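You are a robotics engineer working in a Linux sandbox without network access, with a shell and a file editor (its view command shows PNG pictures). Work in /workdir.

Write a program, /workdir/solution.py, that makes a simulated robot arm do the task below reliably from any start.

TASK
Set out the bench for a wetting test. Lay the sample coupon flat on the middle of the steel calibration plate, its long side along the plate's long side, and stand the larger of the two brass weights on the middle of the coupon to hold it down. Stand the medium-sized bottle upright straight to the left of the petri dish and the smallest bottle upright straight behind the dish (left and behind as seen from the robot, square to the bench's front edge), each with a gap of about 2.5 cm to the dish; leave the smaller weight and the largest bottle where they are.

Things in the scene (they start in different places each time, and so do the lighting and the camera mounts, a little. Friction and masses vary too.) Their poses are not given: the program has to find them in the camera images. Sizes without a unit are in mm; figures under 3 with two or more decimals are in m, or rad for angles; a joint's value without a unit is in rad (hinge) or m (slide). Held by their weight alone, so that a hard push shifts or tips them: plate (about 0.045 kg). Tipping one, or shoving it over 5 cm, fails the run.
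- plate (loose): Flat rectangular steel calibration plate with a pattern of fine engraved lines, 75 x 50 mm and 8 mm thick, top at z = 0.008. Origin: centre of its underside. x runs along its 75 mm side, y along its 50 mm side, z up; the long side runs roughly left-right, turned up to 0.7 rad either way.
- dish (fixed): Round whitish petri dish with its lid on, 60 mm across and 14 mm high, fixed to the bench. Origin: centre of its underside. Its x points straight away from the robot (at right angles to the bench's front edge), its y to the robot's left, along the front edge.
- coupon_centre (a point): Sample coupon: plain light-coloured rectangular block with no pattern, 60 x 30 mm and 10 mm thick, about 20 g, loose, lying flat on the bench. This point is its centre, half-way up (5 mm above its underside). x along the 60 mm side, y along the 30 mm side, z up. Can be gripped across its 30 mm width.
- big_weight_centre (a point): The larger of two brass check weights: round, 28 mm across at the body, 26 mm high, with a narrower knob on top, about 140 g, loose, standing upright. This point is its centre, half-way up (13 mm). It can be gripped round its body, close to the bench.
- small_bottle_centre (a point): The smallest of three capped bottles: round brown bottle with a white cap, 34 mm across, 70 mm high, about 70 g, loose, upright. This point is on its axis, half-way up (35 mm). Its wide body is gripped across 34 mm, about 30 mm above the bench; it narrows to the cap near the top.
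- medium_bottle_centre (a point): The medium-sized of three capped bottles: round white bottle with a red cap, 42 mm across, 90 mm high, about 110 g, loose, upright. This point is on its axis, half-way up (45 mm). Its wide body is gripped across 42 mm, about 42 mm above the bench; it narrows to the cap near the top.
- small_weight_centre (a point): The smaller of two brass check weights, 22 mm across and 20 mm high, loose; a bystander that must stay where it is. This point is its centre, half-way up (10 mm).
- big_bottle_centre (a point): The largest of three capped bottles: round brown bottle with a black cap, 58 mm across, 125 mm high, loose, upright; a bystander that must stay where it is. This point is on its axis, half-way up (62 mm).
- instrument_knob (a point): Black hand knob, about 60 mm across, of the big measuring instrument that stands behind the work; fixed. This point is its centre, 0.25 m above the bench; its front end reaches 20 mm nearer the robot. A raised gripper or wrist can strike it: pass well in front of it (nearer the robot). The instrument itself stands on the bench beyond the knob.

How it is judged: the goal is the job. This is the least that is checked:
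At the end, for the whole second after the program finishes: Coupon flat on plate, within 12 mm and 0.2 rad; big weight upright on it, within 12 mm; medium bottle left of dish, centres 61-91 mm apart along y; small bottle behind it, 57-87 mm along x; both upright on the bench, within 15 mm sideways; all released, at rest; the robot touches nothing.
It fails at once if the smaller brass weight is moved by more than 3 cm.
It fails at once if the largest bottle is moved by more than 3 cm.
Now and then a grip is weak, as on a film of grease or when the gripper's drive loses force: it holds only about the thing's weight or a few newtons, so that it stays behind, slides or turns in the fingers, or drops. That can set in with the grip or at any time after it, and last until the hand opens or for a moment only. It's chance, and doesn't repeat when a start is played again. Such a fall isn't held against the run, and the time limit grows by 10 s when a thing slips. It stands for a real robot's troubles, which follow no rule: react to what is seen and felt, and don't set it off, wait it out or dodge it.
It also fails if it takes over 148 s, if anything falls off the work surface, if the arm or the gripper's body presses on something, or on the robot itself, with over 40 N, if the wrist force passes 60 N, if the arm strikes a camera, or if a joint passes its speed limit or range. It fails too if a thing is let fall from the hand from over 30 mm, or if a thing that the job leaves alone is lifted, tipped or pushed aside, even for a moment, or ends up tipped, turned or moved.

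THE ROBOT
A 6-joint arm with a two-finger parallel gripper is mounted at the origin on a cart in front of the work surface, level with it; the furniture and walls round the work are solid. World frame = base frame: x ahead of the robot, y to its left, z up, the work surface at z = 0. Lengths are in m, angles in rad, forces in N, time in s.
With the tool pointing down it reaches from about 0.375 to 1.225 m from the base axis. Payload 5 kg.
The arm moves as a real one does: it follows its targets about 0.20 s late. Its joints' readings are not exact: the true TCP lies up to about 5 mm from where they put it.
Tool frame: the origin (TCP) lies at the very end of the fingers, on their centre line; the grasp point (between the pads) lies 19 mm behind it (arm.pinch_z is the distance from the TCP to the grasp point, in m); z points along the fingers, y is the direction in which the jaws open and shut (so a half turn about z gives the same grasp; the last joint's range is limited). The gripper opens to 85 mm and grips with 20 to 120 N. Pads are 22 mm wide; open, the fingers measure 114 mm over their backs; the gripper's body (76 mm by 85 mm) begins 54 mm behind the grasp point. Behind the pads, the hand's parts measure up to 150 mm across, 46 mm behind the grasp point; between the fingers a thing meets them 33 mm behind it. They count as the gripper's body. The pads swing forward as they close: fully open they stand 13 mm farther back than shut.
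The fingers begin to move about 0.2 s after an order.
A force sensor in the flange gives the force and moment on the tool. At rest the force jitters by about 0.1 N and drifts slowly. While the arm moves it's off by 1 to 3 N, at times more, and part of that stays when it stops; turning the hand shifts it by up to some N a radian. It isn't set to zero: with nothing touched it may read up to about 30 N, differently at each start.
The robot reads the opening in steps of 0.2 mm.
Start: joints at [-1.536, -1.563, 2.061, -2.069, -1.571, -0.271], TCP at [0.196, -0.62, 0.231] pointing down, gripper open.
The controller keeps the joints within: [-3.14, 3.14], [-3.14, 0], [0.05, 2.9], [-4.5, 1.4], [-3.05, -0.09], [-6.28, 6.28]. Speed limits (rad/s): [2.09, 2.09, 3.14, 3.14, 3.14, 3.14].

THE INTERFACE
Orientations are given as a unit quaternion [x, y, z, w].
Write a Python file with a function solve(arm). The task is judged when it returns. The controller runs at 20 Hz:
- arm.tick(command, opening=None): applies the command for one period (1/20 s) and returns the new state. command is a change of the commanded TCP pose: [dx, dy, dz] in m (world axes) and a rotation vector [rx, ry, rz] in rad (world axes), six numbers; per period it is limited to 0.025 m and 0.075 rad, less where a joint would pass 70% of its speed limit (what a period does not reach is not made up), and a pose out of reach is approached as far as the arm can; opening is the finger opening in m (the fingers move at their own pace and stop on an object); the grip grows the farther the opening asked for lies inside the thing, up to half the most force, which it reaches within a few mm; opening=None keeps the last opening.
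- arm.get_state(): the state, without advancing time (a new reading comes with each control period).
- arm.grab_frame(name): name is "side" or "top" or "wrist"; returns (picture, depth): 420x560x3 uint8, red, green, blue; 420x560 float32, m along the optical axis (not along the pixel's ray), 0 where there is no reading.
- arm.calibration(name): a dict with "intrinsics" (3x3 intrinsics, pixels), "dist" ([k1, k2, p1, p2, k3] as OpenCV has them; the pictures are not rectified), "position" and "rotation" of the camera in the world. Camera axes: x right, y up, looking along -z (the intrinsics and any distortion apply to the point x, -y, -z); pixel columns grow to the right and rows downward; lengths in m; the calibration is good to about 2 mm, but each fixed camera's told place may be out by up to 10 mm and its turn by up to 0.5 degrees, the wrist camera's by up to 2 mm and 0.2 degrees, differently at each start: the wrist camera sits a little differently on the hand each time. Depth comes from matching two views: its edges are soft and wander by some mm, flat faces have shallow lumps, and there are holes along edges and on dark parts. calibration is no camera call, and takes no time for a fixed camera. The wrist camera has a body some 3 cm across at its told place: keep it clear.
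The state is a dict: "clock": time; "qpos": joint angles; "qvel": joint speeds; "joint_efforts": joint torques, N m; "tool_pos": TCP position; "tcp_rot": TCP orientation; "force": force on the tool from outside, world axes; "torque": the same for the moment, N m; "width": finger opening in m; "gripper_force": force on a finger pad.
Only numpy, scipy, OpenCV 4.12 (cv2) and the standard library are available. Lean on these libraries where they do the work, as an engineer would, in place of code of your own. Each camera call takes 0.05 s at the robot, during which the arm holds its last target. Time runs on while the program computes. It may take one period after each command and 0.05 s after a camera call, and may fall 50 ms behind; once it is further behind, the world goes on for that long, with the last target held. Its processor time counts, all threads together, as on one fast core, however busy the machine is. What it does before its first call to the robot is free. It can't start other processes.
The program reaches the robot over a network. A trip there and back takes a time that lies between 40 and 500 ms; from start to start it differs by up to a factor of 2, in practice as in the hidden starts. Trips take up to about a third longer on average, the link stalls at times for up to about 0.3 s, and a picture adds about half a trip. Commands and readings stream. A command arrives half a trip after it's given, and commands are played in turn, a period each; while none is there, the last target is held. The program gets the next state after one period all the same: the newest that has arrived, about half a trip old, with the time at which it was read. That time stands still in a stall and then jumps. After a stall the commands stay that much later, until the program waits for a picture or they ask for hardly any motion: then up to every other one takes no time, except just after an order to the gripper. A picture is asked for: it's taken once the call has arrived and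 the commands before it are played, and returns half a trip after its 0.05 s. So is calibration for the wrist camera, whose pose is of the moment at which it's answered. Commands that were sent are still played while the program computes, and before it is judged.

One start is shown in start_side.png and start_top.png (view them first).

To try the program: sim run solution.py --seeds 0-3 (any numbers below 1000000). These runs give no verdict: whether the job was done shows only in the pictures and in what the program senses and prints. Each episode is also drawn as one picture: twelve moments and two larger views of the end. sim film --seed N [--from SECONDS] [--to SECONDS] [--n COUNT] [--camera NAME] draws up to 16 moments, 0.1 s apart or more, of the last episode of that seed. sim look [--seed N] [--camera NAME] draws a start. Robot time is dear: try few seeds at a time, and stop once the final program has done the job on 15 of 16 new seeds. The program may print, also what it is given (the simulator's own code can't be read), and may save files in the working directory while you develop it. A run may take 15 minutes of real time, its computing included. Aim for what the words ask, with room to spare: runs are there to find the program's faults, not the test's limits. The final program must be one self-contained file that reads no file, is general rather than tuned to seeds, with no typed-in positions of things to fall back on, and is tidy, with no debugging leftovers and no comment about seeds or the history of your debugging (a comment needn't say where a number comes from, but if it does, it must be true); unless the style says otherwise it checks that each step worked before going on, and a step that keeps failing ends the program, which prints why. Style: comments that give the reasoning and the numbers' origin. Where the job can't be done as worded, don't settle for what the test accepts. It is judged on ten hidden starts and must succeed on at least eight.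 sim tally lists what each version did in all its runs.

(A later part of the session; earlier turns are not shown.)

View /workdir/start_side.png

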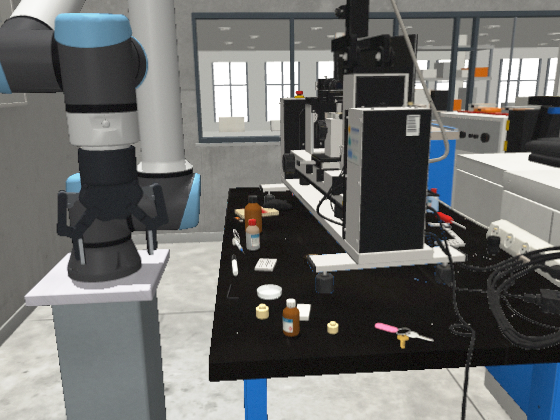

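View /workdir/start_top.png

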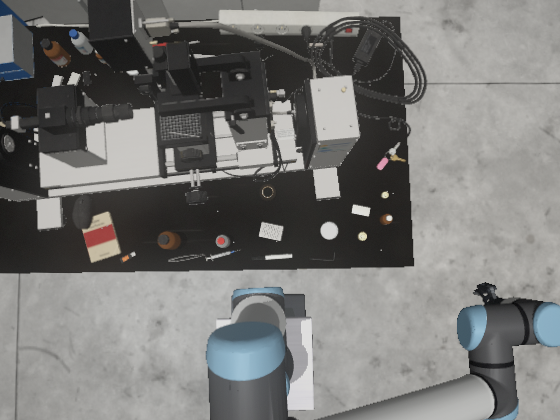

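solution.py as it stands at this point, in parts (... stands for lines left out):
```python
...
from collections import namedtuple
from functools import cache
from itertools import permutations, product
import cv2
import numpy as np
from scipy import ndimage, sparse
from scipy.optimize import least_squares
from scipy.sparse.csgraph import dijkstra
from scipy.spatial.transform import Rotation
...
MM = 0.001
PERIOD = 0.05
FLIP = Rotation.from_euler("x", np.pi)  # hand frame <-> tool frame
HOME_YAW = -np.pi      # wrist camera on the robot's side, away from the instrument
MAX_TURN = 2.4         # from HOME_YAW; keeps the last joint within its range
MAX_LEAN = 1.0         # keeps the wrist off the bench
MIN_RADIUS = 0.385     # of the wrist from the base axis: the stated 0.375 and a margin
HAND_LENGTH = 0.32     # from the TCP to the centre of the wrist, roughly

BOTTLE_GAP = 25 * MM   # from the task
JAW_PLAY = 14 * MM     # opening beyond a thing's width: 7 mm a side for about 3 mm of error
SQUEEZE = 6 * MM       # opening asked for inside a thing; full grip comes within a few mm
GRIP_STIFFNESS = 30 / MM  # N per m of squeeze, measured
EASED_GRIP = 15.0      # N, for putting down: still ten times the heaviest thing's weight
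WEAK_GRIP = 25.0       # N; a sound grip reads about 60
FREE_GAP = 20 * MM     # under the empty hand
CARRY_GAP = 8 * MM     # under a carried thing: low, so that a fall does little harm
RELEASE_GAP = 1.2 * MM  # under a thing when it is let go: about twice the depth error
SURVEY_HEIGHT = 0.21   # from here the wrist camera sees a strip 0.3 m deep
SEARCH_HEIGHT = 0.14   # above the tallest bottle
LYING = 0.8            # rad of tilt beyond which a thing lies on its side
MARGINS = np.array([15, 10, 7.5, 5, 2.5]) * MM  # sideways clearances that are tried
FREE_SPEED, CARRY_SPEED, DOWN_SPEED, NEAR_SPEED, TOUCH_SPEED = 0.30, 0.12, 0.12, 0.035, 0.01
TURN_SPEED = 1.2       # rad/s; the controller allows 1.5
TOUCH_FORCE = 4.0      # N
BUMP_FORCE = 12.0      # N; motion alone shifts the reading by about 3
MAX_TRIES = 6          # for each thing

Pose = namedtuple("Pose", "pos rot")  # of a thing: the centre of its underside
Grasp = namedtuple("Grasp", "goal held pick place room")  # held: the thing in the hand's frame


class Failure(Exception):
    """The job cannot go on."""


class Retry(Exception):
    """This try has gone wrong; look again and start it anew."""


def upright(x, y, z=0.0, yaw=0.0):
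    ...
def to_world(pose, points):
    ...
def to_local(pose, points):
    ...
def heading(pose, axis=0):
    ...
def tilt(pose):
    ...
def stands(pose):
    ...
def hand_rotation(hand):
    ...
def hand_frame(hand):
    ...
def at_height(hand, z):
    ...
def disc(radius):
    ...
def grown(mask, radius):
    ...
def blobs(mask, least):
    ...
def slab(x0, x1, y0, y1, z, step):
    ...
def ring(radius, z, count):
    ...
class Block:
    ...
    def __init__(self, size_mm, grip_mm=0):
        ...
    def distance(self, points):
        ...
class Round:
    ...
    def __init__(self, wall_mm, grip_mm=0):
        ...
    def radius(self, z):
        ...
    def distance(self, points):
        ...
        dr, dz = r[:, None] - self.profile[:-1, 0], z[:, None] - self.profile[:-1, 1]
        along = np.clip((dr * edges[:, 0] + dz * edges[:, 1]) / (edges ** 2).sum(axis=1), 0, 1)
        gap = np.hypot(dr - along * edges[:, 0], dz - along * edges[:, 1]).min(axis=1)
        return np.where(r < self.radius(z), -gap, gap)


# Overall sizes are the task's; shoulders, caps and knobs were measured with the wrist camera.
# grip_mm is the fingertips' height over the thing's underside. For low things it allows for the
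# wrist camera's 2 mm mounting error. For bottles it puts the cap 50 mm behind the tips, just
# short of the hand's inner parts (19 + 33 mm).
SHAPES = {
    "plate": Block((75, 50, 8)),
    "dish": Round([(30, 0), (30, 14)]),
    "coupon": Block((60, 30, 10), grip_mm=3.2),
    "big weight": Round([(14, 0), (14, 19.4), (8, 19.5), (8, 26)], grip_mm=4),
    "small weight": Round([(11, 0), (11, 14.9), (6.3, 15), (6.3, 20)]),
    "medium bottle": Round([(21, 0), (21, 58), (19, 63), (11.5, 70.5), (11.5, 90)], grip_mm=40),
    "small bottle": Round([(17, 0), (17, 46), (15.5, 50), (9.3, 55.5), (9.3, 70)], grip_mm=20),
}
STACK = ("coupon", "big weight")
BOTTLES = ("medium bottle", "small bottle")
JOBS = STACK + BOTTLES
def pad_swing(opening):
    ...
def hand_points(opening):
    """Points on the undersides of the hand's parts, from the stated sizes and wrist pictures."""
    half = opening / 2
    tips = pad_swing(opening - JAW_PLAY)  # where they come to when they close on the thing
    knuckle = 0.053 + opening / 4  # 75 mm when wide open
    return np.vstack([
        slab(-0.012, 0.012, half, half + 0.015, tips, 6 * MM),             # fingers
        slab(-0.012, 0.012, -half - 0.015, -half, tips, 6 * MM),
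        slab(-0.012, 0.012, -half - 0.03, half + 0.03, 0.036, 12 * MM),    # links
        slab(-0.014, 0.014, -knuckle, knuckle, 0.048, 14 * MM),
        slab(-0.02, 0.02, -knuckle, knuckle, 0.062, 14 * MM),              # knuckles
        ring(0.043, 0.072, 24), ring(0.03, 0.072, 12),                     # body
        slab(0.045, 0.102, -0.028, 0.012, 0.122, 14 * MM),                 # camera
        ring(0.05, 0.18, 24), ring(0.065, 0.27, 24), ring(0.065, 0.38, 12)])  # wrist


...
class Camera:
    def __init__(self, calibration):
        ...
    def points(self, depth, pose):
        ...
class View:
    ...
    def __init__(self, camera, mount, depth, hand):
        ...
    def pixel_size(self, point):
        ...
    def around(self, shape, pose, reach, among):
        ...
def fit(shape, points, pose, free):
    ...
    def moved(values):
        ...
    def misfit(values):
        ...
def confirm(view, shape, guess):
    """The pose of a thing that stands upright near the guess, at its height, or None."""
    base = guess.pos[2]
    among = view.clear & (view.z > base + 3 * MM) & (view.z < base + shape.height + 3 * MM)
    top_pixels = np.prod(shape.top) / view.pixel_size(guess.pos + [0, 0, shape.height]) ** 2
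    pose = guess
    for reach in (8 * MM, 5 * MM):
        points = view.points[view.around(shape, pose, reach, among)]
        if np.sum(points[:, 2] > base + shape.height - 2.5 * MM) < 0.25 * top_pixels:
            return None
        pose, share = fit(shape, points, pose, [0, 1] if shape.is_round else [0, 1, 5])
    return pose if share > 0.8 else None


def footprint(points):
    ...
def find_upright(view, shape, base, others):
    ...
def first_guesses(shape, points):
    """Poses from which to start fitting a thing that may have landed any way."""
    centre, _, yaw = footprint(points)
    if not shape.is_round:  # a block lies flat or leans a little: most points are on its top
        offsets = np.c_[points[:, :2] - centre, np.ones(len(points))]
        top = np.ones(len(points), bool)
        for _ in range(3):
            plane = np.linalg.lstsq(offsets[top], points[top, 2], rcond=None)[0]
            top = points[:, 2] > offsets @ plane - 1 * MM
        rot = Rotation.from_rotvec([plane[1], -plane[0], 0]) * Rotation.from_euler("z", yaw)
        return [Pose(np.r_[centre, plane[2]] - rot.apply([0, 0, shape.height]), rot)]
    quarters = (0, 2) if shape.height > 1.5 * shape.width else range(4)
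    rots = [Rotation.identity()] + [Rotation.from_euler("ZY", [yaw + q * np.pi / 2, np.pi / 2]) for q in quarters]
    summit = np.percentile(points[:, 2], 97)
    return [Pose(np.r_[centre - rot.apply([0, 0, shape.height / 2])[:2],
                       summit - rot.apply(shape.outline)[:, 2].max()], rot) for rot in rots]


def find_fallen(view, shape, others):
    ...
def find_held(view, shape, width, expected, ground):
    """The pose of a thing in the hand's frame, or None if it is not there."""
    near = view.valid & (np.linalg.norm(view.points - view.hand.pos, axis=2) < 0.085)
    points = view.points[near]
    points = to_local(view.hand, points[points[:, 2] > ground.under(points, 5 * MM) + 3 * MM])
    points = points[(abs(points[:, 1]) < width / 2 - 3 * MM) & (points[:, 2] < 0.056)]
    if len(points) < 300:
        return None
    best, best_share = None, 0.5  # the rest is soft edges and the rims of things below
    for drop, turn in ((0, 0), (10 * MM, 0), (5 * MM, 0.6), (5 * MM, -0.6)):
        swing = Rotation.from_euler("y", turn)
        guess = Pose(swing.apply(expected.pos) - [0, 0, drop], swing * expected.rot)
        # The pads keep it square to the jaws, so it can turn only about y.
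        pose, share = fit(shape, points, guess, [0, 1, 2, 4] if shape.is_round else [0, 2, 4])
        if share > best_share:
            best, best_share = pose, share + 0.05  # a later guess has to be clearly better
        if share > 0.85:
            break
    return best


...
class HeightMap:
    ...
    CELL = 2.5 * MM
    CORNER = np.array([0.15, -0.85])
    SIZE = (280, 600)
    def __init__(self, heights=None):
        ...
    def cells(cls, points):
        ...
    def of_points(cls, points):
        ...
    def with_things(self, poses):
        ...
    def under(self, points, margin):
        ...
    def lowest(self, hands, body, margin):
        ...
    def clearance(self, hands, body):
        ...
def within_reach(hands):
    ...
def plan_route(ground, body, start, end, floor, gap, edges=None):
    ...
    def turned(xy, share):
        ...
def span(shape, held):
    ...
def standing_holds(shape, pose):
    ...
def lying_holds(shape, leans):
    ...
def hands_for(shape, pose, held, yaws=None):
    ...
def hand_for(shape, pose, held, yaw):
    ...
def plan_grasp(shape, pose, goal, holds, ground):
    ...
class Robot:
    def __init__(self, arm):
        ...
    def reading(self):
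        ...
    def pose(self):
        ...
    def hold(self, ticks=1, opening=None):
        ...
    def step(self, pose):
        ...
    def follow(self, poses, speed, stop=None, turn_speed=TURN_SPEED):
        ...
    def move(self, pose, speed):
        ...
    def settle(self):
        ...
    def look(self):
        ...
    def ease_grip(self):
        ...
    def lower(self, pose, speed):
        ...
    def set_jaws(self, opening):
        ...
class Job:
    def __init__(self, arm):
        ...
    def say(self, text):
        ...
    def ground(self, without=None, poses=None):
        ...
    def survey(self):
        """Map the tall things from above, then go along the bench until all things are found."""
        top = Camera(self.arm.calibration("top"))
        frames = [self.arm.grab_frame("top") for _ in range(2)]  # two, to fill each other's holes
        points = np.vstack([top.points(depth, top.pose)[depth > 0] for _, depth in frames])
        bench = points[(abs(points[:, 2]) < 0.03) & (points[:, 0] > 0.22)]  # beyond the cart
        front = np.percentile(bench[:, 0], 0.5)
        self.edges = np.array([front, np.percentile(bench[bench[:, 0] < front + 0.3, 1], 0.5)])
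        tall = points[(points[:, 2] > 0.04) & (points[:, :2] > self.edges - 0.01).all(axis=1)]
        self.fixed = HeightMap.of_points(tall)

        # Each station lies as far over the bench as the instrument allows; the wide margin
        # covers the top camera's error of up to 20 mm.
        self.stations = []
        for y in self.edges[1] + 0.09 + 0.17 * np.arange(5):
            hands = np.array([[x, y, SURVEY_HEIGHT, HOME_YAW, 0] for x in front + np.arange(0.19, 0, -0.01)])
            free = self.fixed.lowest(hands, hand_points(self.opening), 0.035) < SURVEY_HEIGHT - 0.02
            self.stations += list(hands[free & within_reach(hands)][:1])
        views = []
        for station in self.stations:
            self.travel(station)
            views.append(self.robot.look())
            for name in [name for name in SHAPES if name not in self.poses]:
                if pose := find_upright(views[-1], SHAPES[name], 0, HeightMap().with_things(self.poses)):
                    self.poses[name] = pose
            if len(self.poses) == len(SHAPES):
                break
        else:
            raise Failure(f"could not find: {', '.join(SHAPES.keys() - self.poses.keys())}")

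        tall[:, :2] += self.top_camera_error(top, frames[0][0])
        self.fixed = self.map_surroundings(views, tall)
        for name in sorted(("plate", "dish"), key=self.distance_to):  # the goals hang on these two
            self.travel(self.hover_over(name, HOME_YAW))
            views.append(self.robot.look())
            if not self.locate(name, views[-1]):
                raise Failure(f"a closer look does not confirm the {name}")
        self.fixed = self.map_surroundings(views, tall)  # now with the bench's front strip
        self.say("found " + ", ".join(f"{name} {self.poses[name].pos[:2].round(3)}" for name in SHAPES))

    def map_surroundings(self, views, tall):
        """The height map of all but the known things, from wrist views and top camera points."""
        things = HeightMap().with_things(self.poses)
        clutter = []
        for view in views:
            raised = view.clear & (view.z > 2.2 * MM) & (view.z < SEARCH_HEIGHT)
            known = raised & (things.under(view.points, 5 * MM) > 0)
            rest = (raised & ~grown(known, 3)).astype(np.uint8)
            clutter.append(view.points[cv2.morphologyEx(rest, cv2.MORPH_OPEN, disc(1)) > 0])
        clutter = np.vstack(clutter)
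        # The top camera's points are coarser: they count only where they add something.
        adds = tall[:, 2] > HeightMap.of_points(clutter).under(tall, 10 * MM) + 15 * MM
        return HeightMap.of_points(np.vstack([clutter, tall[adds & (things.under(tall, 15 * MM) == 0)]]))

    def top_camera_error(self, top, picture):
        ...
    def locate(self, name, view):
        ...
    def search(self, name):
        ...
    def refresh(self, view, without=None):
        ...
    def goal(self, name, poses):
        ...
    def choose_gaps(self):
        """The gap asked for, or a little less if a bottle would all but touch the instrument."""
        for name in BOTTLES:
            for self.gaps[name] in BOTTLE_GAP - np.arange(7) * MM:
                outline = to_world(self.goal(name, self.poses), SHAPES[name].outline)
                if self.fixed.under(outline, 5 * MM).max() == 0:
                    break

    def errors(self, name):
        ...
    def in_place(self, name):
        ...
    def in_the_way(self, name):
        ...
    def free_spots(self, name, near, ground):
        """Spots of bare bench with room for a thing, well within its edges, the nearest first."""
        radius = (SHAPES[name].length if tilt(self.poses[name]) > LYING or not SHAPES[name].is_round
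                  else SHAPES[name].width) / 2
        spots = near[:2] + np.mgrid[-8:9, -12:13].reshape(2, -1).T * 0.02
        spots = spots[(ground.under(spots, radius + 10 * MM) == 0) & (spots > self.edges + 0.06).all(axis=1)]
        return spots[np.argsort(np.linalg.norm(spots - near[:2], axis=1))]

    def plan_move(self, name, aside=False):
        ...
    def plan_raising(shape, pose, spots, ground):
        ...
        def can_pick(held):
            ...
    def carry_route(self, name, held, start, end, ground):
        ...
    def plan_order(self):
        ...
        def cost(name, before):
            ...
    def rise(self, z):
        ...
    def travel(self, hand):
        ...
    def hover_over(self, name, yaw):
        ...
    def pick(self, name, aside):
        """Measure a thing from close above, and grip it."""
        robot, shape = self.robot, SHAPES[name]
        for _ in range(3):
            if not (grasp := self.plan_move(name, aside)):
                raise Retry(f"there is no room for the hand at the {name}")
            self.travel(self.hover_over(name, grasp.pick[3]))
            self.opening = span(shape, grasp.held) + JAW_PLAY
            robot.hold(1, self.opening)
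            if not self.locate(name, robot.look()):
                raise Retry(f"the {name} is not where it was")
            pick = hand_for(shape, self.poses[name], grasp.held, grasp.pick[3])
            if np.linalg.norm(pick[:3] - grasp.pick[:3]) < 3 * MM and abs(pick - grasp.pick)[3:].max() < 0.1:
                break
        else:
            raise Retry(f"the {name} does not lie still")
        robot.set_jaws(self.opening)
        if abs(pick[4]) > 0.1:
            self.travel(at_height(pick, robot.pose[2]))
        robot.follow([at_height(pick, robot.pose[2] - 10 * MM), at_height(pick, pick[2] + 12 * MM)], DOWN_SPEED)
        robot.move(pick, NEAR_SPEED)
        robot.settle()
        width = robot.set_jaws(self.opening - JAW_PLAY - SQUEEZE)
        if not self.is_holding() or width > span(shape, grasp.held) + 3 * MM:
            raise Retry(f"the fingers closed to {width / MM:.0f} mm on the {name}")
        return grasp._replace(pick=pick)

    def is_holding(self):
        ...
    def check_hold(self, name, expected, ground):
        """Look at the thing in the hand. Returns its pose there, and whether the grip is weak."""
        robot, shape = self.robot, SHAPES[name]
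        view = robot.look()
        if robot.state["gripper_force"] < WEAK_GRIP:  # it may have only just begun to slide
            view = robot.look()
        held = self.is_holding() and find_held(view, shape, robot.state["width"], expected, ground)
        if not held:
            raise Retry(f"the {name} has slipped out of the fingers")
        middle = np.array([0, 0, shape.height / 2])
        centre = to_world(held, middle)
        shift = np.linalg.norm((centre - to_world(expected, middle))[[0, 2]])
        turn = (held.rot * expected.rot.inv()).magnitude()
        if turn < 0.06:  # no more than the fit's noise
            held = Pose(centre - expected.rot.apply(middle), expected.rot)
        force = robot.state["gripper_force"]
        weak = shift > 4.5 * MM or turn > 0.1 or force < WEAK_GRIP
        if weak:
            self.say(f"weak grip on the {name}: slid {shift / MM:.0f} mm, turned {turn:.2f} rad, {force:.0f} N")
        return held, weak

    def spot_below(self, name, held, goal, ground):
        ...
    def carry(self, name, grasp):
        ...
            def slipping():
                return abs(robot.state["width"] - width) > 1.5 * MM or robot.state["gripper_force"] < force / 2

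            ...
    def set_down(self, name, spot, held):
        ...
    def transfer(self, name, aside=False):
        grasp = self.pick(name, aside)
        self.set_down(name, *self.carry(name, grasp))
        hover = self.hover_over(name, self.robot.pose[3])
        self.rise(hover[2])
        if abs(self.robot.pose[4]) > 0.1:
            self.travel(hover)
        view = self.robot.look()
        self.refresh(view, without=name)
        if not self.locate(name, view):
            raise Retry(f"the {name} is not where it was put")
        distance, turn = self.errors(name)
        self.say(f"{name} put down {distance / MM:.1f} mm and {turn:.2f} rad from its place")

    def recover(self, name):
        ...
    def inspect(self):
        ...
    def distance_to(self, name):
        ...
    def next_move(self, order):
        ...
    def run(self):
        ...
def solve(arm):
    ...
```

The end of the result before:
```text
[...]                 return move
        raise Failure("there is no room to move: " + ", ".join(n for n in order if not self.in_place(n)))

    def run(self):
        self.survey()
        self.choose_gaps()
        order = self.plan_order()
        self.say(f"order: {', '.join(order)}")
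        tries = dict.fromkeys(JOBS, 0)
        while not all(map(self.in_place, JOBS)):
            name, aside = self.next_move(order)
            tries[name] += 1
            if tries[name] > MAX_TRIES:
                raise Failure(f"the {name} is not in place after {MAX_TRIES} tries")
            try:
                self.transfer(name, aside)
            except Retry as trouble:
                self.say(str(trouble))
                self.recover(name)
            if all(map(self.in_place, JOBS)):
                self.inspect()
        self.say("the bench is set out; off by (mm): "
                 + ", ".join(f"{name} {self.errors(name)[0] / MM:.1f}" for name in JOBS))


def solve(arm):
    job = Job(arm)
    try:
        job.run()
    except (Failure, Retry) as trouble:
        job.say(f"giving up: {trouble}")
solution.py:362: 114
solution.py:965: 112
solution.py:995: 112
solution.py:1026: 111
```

```bash
cd /workdir; python3 - <<'E'
s=open('solution.py').read()
def rep(a,b,n=1):
    global s
    assert s.count(a)==n,(a,s.count(a)); s=s.replace(a,b)
a=s.index("BOTTLE_GAP = "); b=s.index("Pose = namedtuple")
s=s[:a]+'''BOTTLE_GAP = 25 * MM      # from the task
JAW_PLAY = 14 * MM        # opening beyond a thing's width: 7 mm a side for about 3 mm of error
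SQUEEZE = 6 * MM          # opening asked for inside a thing; full grip comes within a few mm
GRIP_STIFFNESS = 30 / MM  # N per m of squeeze, measured
EASED_GRIP = 15.0         # N, for putting down: still ten times the heaviest thing's weight
WEAK_GRIP = 25.0          # N; a sound grip reads about 60
TOUCH_FORCE = 4.0         # N; just over the 1 to 3 by which motion shifts the reading
BUMP_FORCE = 12.0         # N; well over that, for fast and turning moves

FREE_GAP = 20 * MM        # under the empty hand
CARRY_GAP = 8 * MM        # under a carried thing: low, so that a fall does little harm
RELEASE_GAP = 1.2 * MM    # under a thing when it is let go: about twice the error of its height
SURVEY_HEIGHT = 0.21      # from here the wrist camera sees a strip nearly 0.3 m deep
SEARCH_HEIGHT = 0.14      # above the tallest bottle
MARGINS = np.array([15, 10, 7.5, 5, 2.5]) * MM  # sideways clearances that are tried
LYING = 0.8               # rad of tilt beyond which a thing lies on its side

FREE_SPEED = 0.30         # m/s; the controller allows 0.5
CARRY_SPEED = 0.12        # slow enough for a bottle that lands on the move to stay upright
DOWN_SPEED = 0.12
NEAR_SPEED = 0.035        # for the last centimetre
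TOUCH_SPEED = 0.01        # where a held thing may land: a touch is felt some 0.3 s late
TURN_SPEED = 1.2          # rad/s; the controller allows 1.5
MAX_TRIES = 6             # for each thing; standing a fallen one up takes two by itself

'''+s[b:]
rep("# grip_mm is the fingertips' height","# grip_mm is the TCP's height")
rep("# 75 mm when wide open","# about 75 mm when wide open, as stated")
rep('''    rots = [Rotation.identity()] + [Rotation.from_euler("ZY", [yaw + q * np.pi / 2, np.pi / 2]) for q in quarters]
''','''    rots = [Rotation.identity()]
    rots += [Rotation.from_euler("ZY", [yaw + q * np.pi / 2, np.pi / 2]) for q in quarters]
''')
rep('''        if view.rim[blob].any() or not 0.7 * shape.length < footprint(points)[1][0] < 1.5 * shape.length \\
                and not (shape.is_round and abs(footprint(points)[1][0] - shape.width) < 10 * MM):
            continue
''','''        extent = footprint(points)[1][0]
        could_lie = 0.7 * shape.length < extent < 1.5 * shape.length
        could_stand = shape.is_round and abs(extent - shape.width) < 10 * MM
        if view.rim[blob].any() or not (could_lie or could_stand):
            continue
''')
rep('''    return pose if share > 0.8 else None''','''    return pose if share > 0.8 else None  # the rest allows for soft edges and close neighbours''')
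rep('''    points = points[(abs(points[:, 1]) < width / 2''','''    # Only what lies between the pads and short of the hand's inner parts.
    points = points[(abs(points[:, 1]) < width / 2''')
rep('''        tall = points[(points[:, 2] > 0.04)''','''        # From 1.5 m away, only what is 4 cm high stands safely out of the depth errors.
        tall = points[(points[:, 2] > 0.04)''')
rep('''        # Each station lies as far over the bench as the instrument allows; the wide margin
        # covers the top camera's error of up to 20 mm.
''','''        # Stations 0.17 m apart see most spots twice. Each lies 0.19 m in from the front edge, which
        # is then almost in view, or as far as the instrument allows; the wide margin to that covers
        # the top camera's error of up to 20 mm.
''')
rep('''            raised = view.clear & (view.z > 2.2''','''            # About twice the bench's depth noise, so that thin tools are mapped too.
            raised = view.clear & (view.z > 2.2''')
rep('''            for self.gaps[name] in BOTTLE_GAP - np.arange(7) * MM:
                outline = to_world(self.goal(name, self.poses), SHAPES[name].outline)
                if self.fixed.under(outline, 5 * MM).max() == 0:
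                    break
''','''            for less in range(7):
                self.gaps[name] = BOTTLE_GAP - less * MM
                outline = to_world(self.goal(name, self.poses), SHAPES[name].outline)
                if self.fixed.under(outline, 5 * MM).max() == 0:
                    break
            if less:
                self.say(f"for lack of room, the {name} gets a gap of {self.gaps[name] / MM:.0f} mm")
''')
rep('''        radius = (SHAPES[name].length if tilt(self.poses[name]) > LYING or not SHAPES[name].is_round
                  else SHAPES[name].width) / 2
''','''        radius = SHAPES[name].length / 2
''')
rep('''        robot.follow([at_height(pick, robot.pose[2] - 10 * MM), at_height(pick, pick[2] + 12 * MM)], DOWN_SPEED)
''','''        lined_up, near = at_height(pick, robot.pose[2] - 10 * MM), at_height(pick, pick[2] + 12 * MM)
        robot.follow([lined_up, near], DOWN_SPEED)
''')
rep('''        weak = shift > 4.5 * MM or turn > 0.1 or force < WEAK_GRIP
''','''        weak = shift > 4.5 * MM or turn > 0.1 or force < WEAK_GRIP  # sound: under 2 mm and 0.05 rad
''')
rep('''            self.say(f"weak grip on the {name}: slid {shift / MM:.0f} mm, turned {turn:.2f} rad, {force:.0f} N")''','''            self.say(f"weak grip on the {name}: slid {shift / MM:.0f} mm, turned {turn:.2f} rad, "
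                     f"held with {force:.0f} N")''')
rep('''                return abs(robot.state["width"] - width) > 1.5 * MM or robot.state["gripper_force"] < force / 2
''','''                now = robot.state
                return abs(now["width"] - width) > 1.5 * MM or now["gripper_force"] < force / 2
''')
rep('''        grasp = self.pick(name, aside)
''','''        """Move a thing, and check from above where it has come to stand."""
        grasp = self.pick(name, aside)
''')
open('solution.py','w').write(s)
E
python3 -m pyflakes solution.py 2>/dev/null; awk 'length>110' solution.py; sim run solution.py --seeds 100-107 | grep -v "order:"
```

```text
seed 100: ran (64.24 s, 0.75 s of it while the program computed)
  peaks (forces smoothed over 0.04 s; joint_speed as a share of its limit): {'wrist_N': 14.44, 'joint_speed': 0.39}
  printed:
       9.8 s  found plate [ 0.442 -0.039], dish [ 0.444 -0.234], coupon [0.414 0.138], big weight [ 0.528 -0.341], small weight [ 0.563 -0.421], medium bottle [ 0.411 -0.331], small bottle [ 0.473 -0.423]
       9.8 s  for lack of room, the small bottle gets a gap of 20 mm
      22.5 s  coupon put down 2.5 mm and 0.02 rad from its place
      35.9 s  big weight put down 1.0 mm and 0.00 rad from its place
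      48.3 s  medium bottle put down 0.8 mm and 0.00 rad from its place
      60.0 s  small bottle put down 1.6 mm and 0.00 rad from its place
      62.9 s  the bench is set out; off by (mm): coupon 2.5, big weight 1.2, medium bottle 1.9, small bottle 2.1
seed 101: ran (72.98 s, 0.95 s of it while the program computed)
  peaks (forces smoothed over 0.04 s; joint_speed as a share of its limit): {'wrist_N': 9.82, 'joint_speed': 0.39}
  printed:
       9.9 s  found plate [ 0.428 -0.221], dish [ 0.444 -0.049], coupon [ 0.474 -0.424], big weight [ 0.55  -0.414], small weight [0.414 0.135], medium bottle [ 0.513 -0.349], small bottle [ 0.407 -0.333]
      23.7 s  medium bottle put down 0.4 mm and 0.00 rad from its place
      30.1 s  weak grip on the small bottle: slid 8 mm, turned 0.00 rad, held with 2 N
      32.4 s  small bottle put down 306.1 mm and 0.00 rad from its place
      43.3 s  small bottle put down 0.3 mm and 0.00 rad from its place
      56.0 s  coupon put down 1.9 mm and 0.03 rad from its place
      68.7 s  big weight put down 2.6 mm and 0.00 rad from its place
      71.6 s  the bench is set out; off by (mm): coupon 2.2, big weight 2.2, medium bottle 0.5, small bottle 0.2
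seed 102: ran (66.38 s, 0.83 s of it while the program computed)
  peaks (forces smoothed over 0.04 s; joint_speed as a share of its limit): {'wrist_N': 12.86, 'joint_speed': 0.39}
  printed:
      10.4 s  found plate [ 0.424 -0.039], dish [ 0.435 -0.239], coupon [0.412 0.118], big weight [ 0.506 -0.336], small weight [ 0.4   -0.334], medium bottle [ 0.559 -0.413], small bottle [ 0.465 -0.437]
      23.0 s  coupon put down 0.7 mm and 0.01 rad from its place
      36.9 s  big weight put down 1.5 mm and 0.00 rad from its place
      50.2 s  medium bottle put down 0.1 mm and 0.00 rad from its place
      62.0 s  small bottle put down 0.7 mm and 0.00 rad from its place
      65.0 s  the bench is set out; off by (mm): coupon 0.4, big weight 1.5, medium bottle 1.0, small bottle 1.1
seed 103: ran (68.03 s, 0.88 s of it while the program computed)
  peaks (forces smoothed over 0.04 s; joint_speed as a share of its limit): {'wrist_N': 15.79, 'joint_speed': 0.43}
  printed:
       9.7 s  found plate [ 0.442 -0.253], dish [ 0.429 -0.053], coupon [0.418 0.128], big weight [ 0.505 -0.328], small weight [ 0.571 -0.426], medium bottle [ 0.4   -0.326], small bottle [ 0.463 -0.435]
      25.0 s  coupon put down 2.0 mm and 0.02 rad from its place
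      38.7 s  medium bottle put down 0.1 mm and 0.00 rad from its place
      53.1 s  small bottle put down 1.2 mm and 0.00 rad from its place
      63.8 s  big weight put down 2.0 mm and 0.00 rad from its place
      66.7 s  the bench is set out; off by (mm): coupon 2.1, big weight 2.3, medium bottle 0.1, small bottle 0.4
seed 104: ran (75.93 s, 0.84 s of it while the program computed)
  peaks (forces smoothed over 0.04 s; joint_speed as a share of its limit): {'wrist_N': 9.35, 'joint_speed': 0.39}
  printed:
       9.8 s  found plate [ 0.442 -0.035], dish [ 0.429 -0.229], coupon [ 0.568 -0.431], big weight [ 0.405 -0.33 ], small weight [ 0.51  -0.334], medium bottle [ 0.465 -0.436], small bottle [0.427 0.117]
      24.7 s  coupon put down 2.9 mm and 0.00 rad from its place
      38.5 s  big weight put down 2.1 mm and 0.00 rad from its place
      44.8 s  weak grip on the medium bottle: slid 8 mm, turned 0.00 rad, held with 3 N
      47.1 s  medium bottle put down 286.4 mm and 0.00 rad from its place
      58.7 s  medium bottle put down 0.3 mm and 0.00 rad from its place
      71.8 s  small bottle put down 1.3 mm and 0.00 rad from its place
      74.5 s  the bench is set out; off by (mm): coupon 2.3, big weight 2.4, medium bottle 0.3, small bottle 0.5
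seed 105: ran (67.45 s, 0.86 s of it while the program computed)
  peaks (forces smoothed over 0.04 s; joint_speed as a share of its limit): {'wrist_N': 11.58, 'joint_speed': 0.41}
  printed:
      10.0 s  found plate [ 0.436 -0.021], dish [ 0.429 -0.249], coupon [ 0.554 -0.426], big weight [ 0.409 -0.334], small weight [0.413 0.131], medium bottle [ 0.457 -0.421], small bottle [ 0.517 -0.33 ]
      21.1 s  small bottle put down 1.3 mm and 0.00 rad from its place
      36.1 s  coupon put down 2.0 mm and 0.01 rad from its place
      50.3 s  big weight put down 2.1 mm and 0.00 rad from its place
      63.2 s  medium bottle put down 1.0 mm and 0.00 rad from its place
      66.1 s  the bench is set out; off by (mm): coupon 2.3, big weight 2.8, medium bottle 0.8, small bottle 0.8
seed 106: ran (65.96 s, 0.77 s of it while the program computed)
  peaks (forces smoothed over 0.04 s; joint_speed as a share of its limit): {'wrist_N': 14.07, 'joint_speed': 0.41}
  printed:
      12.1 s  found plate [ 0.442 -0.253], dish [ 0.444 -0.061], coupon [ 0.452 -0.424], big weight [ 0.509 -0.341], small weight [ 0.407 -0.337], medium bottle [0.408 0.131], small bottle [ 0.55  -0.429]
      26.1 s  small bottle put down 0.4 mm and 0.00 rad from its place
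      38.4 s  coupon put down 1.8 mm and 0.00 rad from its place
      50.2 s  medium bottle put down 0.1 mm and 0.00 rad from its place
      61.5 s  big weight put down 1.1 mm and 0.00 rad from its place
      64.6 s  the bench is set out; off by (mm): coupon 1.3, big weight 1.7, medium bottle 0.3, small bottle 0.6
seed 107: ran (62.68 s, 0.75 s of it while the program computed)
  peaks (forces smoothed over 0.04 s; joint_speed as a share of its limit): {'wrist_N': 12.54, 'joint_speed': 0.42}
  printed:
       9.6 s  found plate [ 0.436 -0.043], dish [ 0.431 -0.255], coupon [0.426 0.122], big weight [ 0.404 -0.347], small weight [ 0.473 -0.419], medium bottle [ 0.549 -0.418], small bottle [ 0.525 -0.337]
      21.9 s  coupon put down 1.5 mm and 0.00 rad from its place
      34.9 s  big weight put down 1.7 mm and 0.00 rad from its place
      46.1 s  small bottle put down 1.0 mm and 0.00 rad from its place
      58.6 s  medium bottle put down 1.4 mm and 0.00 rad from its place
      61.3 s  the bench is set out; off by (mm): coupon 1.3, big weight 1.5, medium bottle 0.9, small bottle 0.3
seed 100 drawn, picture: /workdir/pics/film_44_100.png
seed 101 drawn, picture: /workdir/pics/film_44_101.png
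seed 102 drawn, picture: /workdir/pics/film_44_102.png
seed 103 drawn, picture: /workdir/pics/film_44_103.png
seed 104 drawn, picture: /workdir/pics/film_44_104.png
seed 105 drawn, picture: /workdir/pics/film_44_105.png
seed 106 drawn, picture: /workdir/pics/film_44_106.png
seed 107 drawn, picture: /workdir/pics/film_44_107.png
8 run
```

```bash
cd /workdir; sim run solution.py --seeds 108-115 | grep -v "order:\|found\|printed"; sim tally | tail -8; python3 - <<'E'
import cv2,glob,numpy as np,re
fs=[sorted(glob.glob(f'pics/film_*_{s}.png'))[-1] for s in range(100,116)]
W=[];T=[]
for s,f in zip(range(100,116),fs):
    i=cv2.imread(f); t=cv2.resize(i[675+165:675+295,600+150:600+460],None,fx=2,fy=2,interpolation=cv2.INTER_CUBIC); w=cv2.resize(i[675:,:600],(480,360))
    cv2.putText(w,str(s),(5,50),0,1,(0,255,0),2); W.append(w); T.append(t)
g=lambda L:np.vstack([np.hstack(L[k:k+4]) for k in range(0,16,4)])
cv2.imwrite('m.png',g(W)); cv2.imwrite('m2.png',g(T))
E
```

View /workdir/m.png

View /workdir/m2.png

```text
seed 108: ran (80.55 s, 0.8 s of it while the program computed)
  peaks (forces smoothed over 0.04 s; joint_speed as a share of its limit): {'wrist_N': 13.69, 'joint_speed': 0.4}
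      18.1 s  weak grip on the small bottle: slid 8 mm, turned 0.00 rad, held with 10 N
      20.4 s  small bottle put down 95.6 mm and 0.00 rad from its place
      24.7 s  weak grip on the small bottle: slid 9 mm, turned 0.00 rad, held with 5 N
      27.0 s  small bottle put down 96.4 mm and 0.00 rad from its place
      36.3 s  small bottle put down 1.7 mm and 0.00 rad from its place
      50.5 s  coupon put down 3.4 mm and 0.02 rad from its place
      63.5 s  big weight put down 2.3 mm and 0.00 rad from its place
      76.4 s  medium bottle put down 1.0 mm and 0.00 rad from its place
      79.2 s  the bench is set out; off by (mm): coupon 3.9, big weight 2.4, medium bottle 0.7, small bottle 0.5
seed 109: ran (63.78 s, 0.76 s of it while the program computed)
  peaks (forces smoothed over 0.04 s; joint_speed as a share of its limit): {'wrist_N': 16.39, 'joint_speed': 0.39}
      23.9 s  coupon put down 0.3 mm and 0.04 rad from its place
      34.8 s  big weight put down 2.0 mm and 0.00 rad from its place
      48.6 s  small bottle put down 0.8 mm and 0.00 rad from its place
      59.3 s  medium bottle put down 1.3 mm and 0.00 rad from its place
      62.4 s  the bench is set out; off by (mm): coupon 0.1, big weight 0.8, medium bottle 1.7, small bottle 0.5
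seed 110: ran (79.06 s, 0.97 s of it while the program computed)
  peaks (forces smoothed over 0.04 s; joint_speed as a share of its limit): {'wrist_N': 11.83, 'joint_speed': 0.42}
      25.4 s  coupon put down 2.0 mm and 0.03 rad from its place
      39.6 s  medium bottle put down 0.8 mm and 0.00 rad from its place
      46.4 s  weak grip on the small bottle: slid 0 mm, turned 0.00 rad, held with 20 N
      49.6 s  small bottle put down 387.2 mm and 0.00 rad from its place
      61.6 s  small bottle put down 0.1 mm and 0.00 rad from its place
      74.5 s  big weight put down 3.4 mm and 0.00 rad from its place
      77.6 s  the bench is set out; off by (mm): coupon 2.0, big weight 3.4, medium bottle 1.1, small bottle 0.2
seed 111: ran (73.49 s, 0.99 s of it while the program computed)
  peaks (forces smoothed over 0.04 s; joint_speed as a share of its limit): {'wrist_N': 17.1, 'joint_speed': 0.39}
      24.9 s  coupon put down 1.3 mm and 0.03 rad from its place
      39.0 s  big weight put down 2.1 mm and 0.00 rad from its place
      50.3 s  small bottle put down 0.0 mm and 0.00 rad from its place
      56.4 s  weak grip on the medium bottle: slid 8 mm, turned 0.00 rad, held with 3 N
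      58.5 s  medium bottle put down 301.8 mm and 0.00 rad from its place
      69.5 s  medium bottle put down 0.6 mm and 0.00 rad from its place
      72.1 s  the bench is set out; off by (mm): coupon 1.2, big weight 2.2, medium bottle 0.6, small bottle 0.1
seed 112: ran (68.75 s, 0.83 s of it while the program computed)
  peaks (forces smoothed over 0.04 s; joint_speed as a share of its limit): {'wrist_N': 10.83, 'joint_speed': 0.39}
      25.6 s  coupon put down 0.5 mm and 0.02 rad from its place
      38.9 s  big weight put down 1.3 mm and 0.00 rad from its place
      51.1 s  medium bottle put down 0.8 mm and 0.00 rad from its place
      64.4 s  small bottle put down 1.0 mm and 0.00 rad from its place
      67.3 s  the bench is set out; off by (mm): coupon 0.8, big weight 1.8, medium bottle 0.5, small bottle 1.6
seed 113: ran (66.44 s, 0.82 s of it while the program computed)
  peaks (forces smoothed over 0.04 s; joint_speed as a share of its limit): {'wrist_N': 13.07, 'joint_speed': 0.39}
      21.4 s  small bottle put down 0.9 mm and 0.00 rad from its place
      35.6 s  coupon put down 1.1 mm and 0.02 rad from its place
      49.8 s  big weight put down 1.2 mm and 0.00 rad from its place
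      62.3 s  medium bottle put down 0.5 mm and 0.00 rad from its place
      65.0 s  the bench is set out; off by (mm): coupon 1.2, big weight 0.9, medium bottle 0.2, small bottle 0.7
seed 114: ran (68.69 s, 0.85 s of it while the program computed)
  peaks (forces smoothed over 0.04 s; joint_speed as a share of its limit): {'wrist_N': 11.1, 'joint_speed': 0.39}
      22.6 s  coupon put down 1.6 mm and 0.05 rad from its place
      36.8 s  big weight put down 2.0 mm and 0.00 rad from its place
      51.5 s  medium bottle put down 0.2 mm and 0.00 rad from its place
      64.2 s  small bottle put down 0.9 mm and 0.00 rad from its place
      67.3 s  the bench is set out; off by (mm): coupon 0.9, big weight 1.7, medium bottle 0.7, small bottle 1.0
seed 115: ran (66.5 s, 0.96 s of it while the program computed)
  peaks (forces smoothed over 0.04 s; joint_speed as a share of its limit): {'wrist_N': 9.7, 'joint_speed': 0.4}
      23.8 s  medium bottle put down 0.3 mm and 0.00 rad from its place
      37.3 s  small bottle put down 0.7 mm and 0.00 rad from its place
      49.8 s  coupon put down 1.7 mm and 0.01 rad from its place
      62.0 s  big weight put down 1.3 mm and 0.00 rad from its place
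      65.1 s  the bench is set out; off by (mm): coupon 1.3, big weight 1.5, medium bottle 0.4, small bottle 0.7
seed 108 drawn, picture: /workdir/pics/film_52_108.png
seed 109 drawn, picture: /workdir/pics/film_52_109.png
seed 110 drawn, picture: /workdir/pics/film_52_110.png
seed 111 drawn, picture: /workdir/pics/film_52_111.png
seed 112 drawn, picture: /workdir/pics/film_52_112.png
seed 113 drawn, picture: /workdir/pics/film_52_113.png
seed 114 drawn, picture: /workdir/pics/film_52_114.png
seed 115 drawn, picture: /workdir/pics/film_52_115.png
8 run
version 5, dev.py: 4 runs, on seeds 2-5; peak wrist force 35 N, highest fall 0 mm, largest shift of a thing to be left alone 0 mm
version 6, dev.py: 6 runs, on seeds 6-11; peak wrist force 15 N, highest fall 0 mm, largest shift of a thing to be left alone 0 mm
version 7, dev.py: 3 runs, on seeds 12-14; peak wrist force 18 N, highest fall 8 mm, largest shift of a thing to be left alone 0 mm
version 8, dev.py: 8 runs, on seeds 20-27; peak wrist force 13 N, highest fall 0 mm, largest shift of a thing to be left alone 0 mm
version 9, dev.py: 4 runs, on seeds 30-33; peak wrist force 21 N, highest fall 6 mm, largest shift of a thing to be left alone 0 mm
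version 10, dev.py: 3 runs, on seeds 34-36; peak wrist force 13 N, highest fall 4 mm, largest shift of a thing to be left alone 0 mm
version 11, dev.py: 3 runs, on seeds 34-36; peak wrist force 20 N, highest fall 5 mm, largest shift of a thing to be left alone 0 mm
version 12, solution.py as it stands: 16 runs, on seeds 100-115; peak wrist force 17 N, highest fall 0 mm, largest shift of a thing to be left alone 0 mm
```

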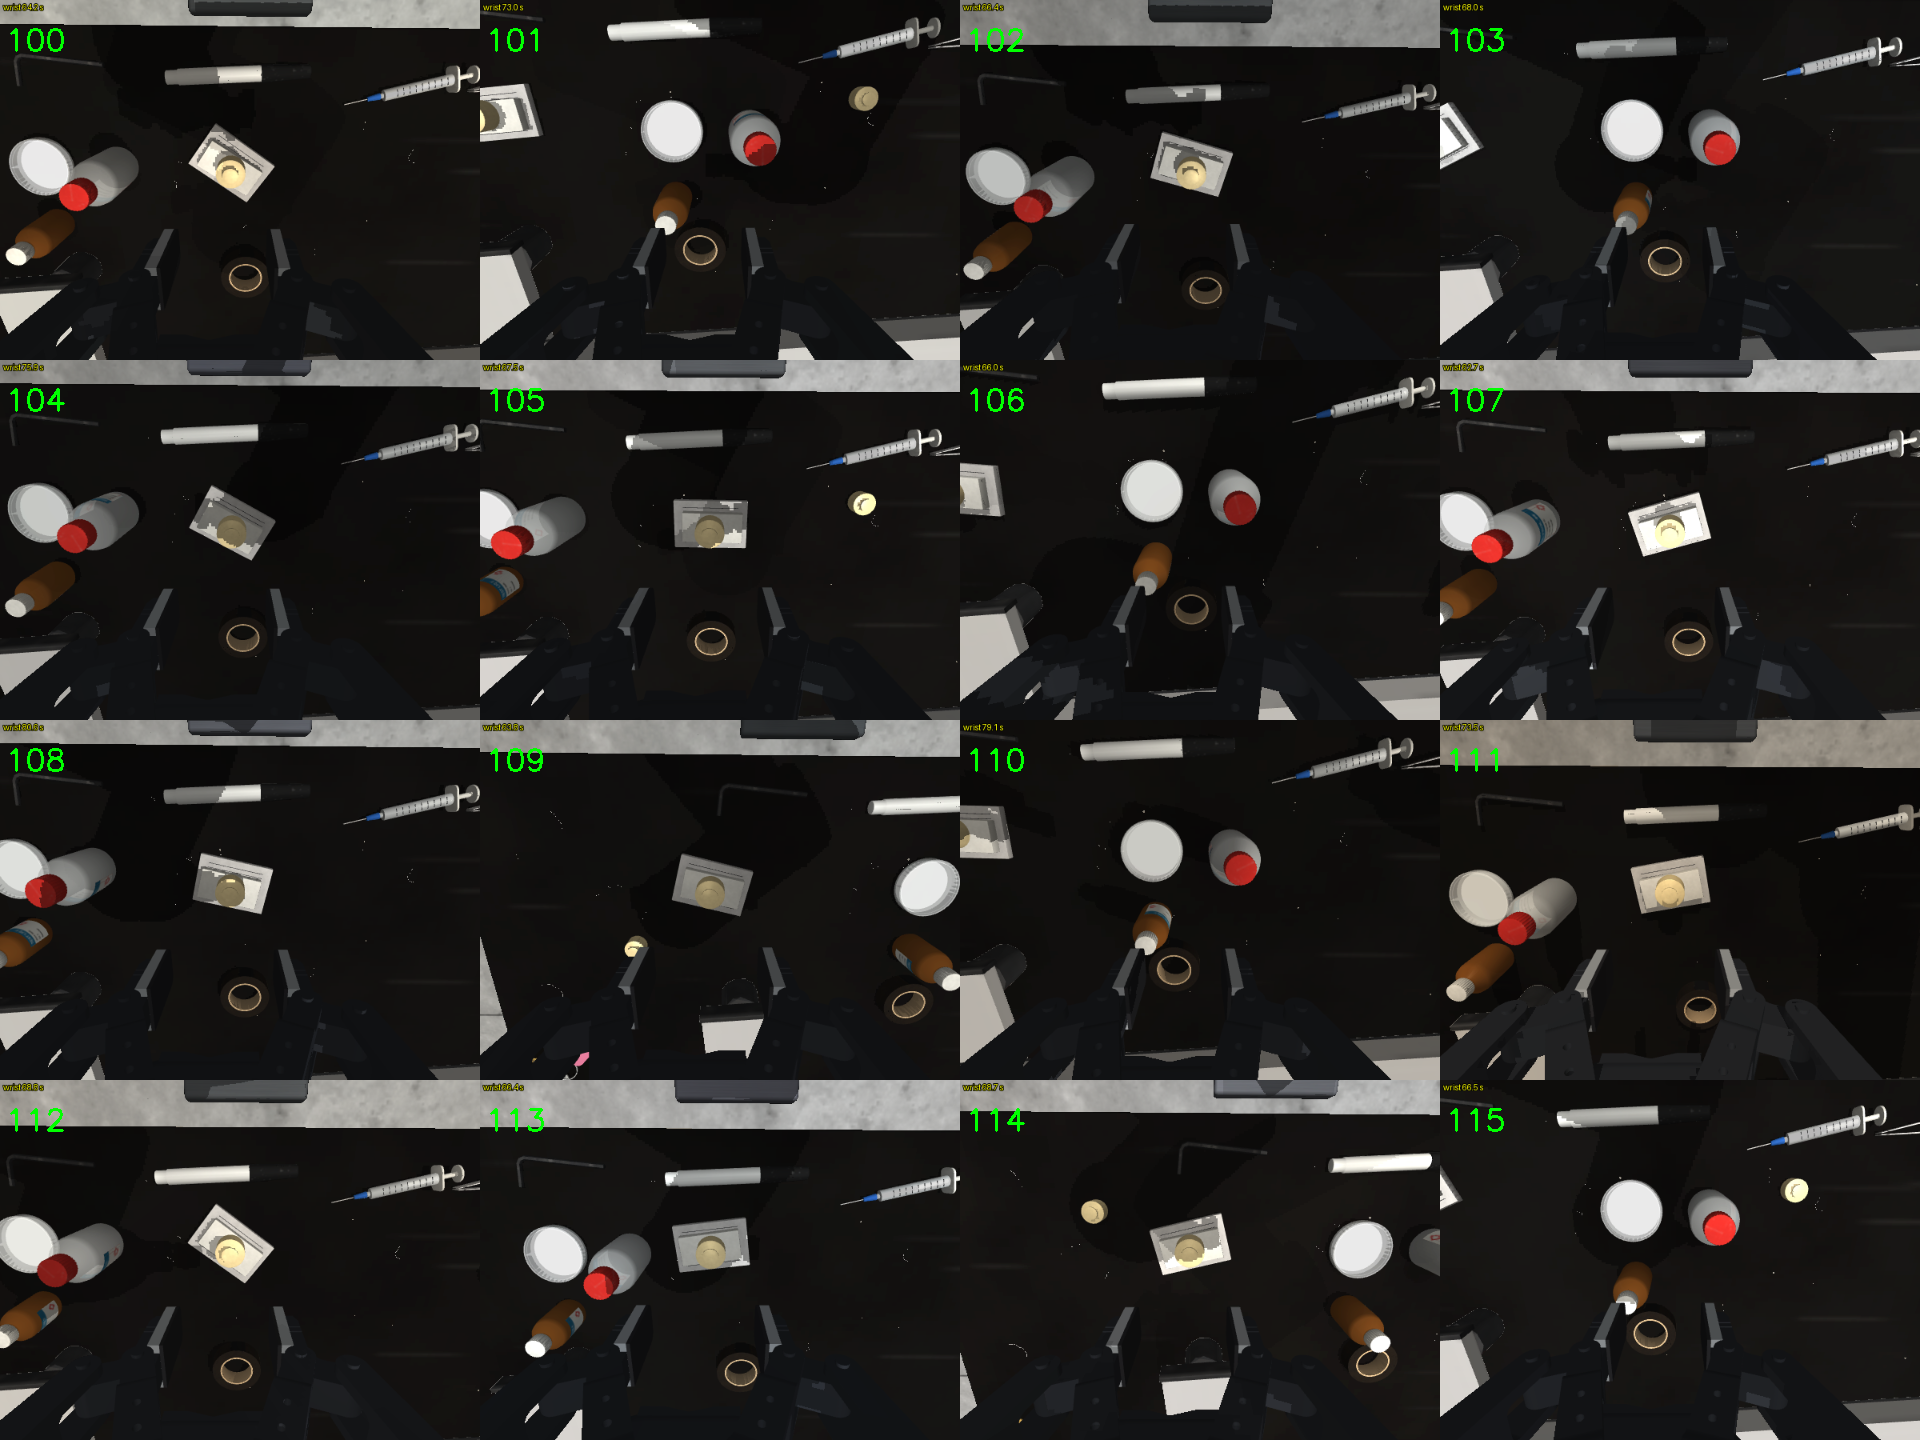

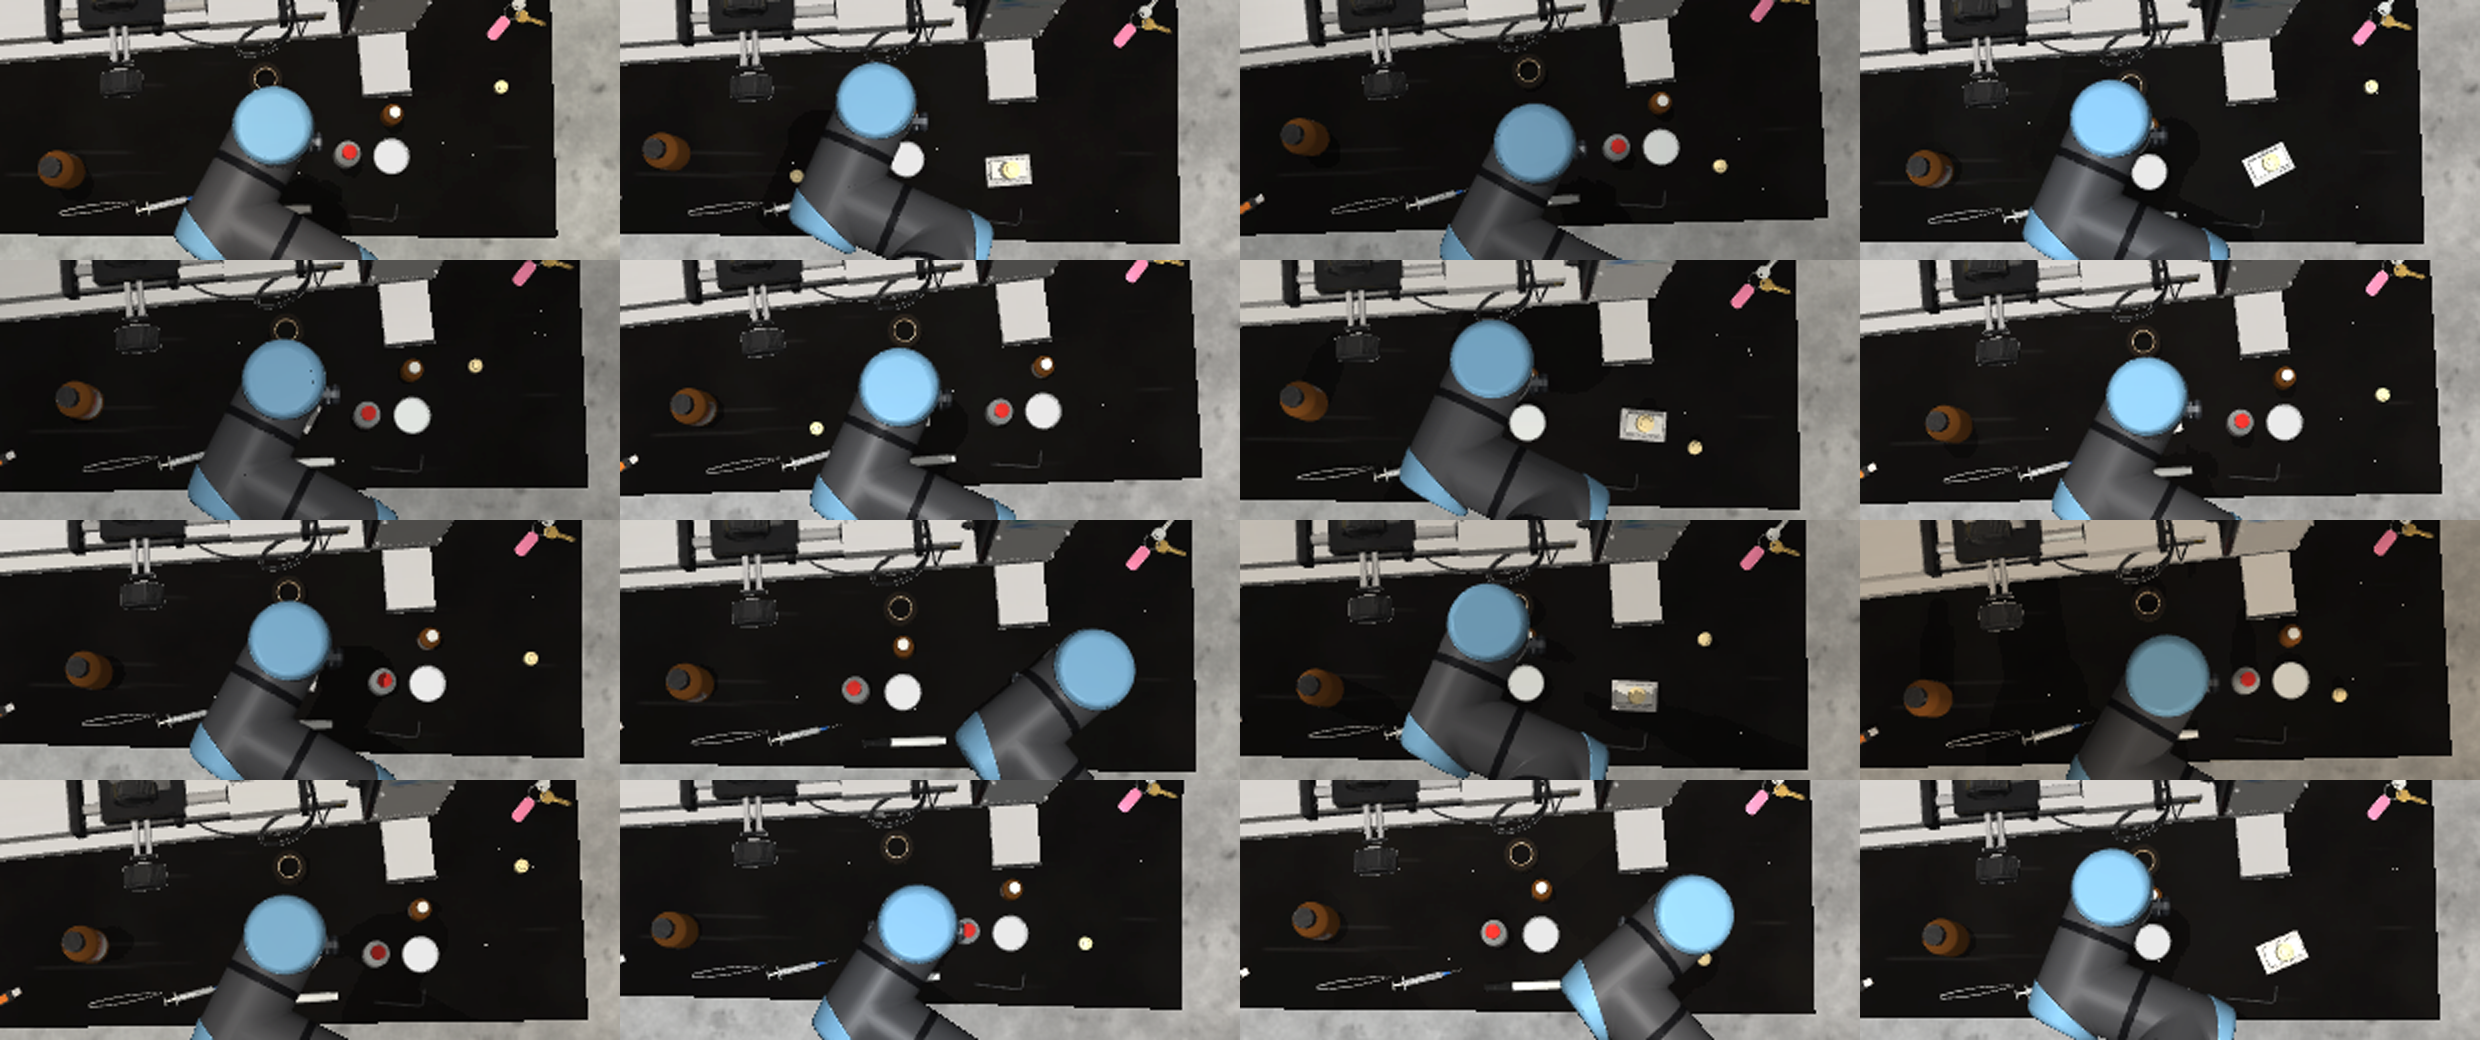

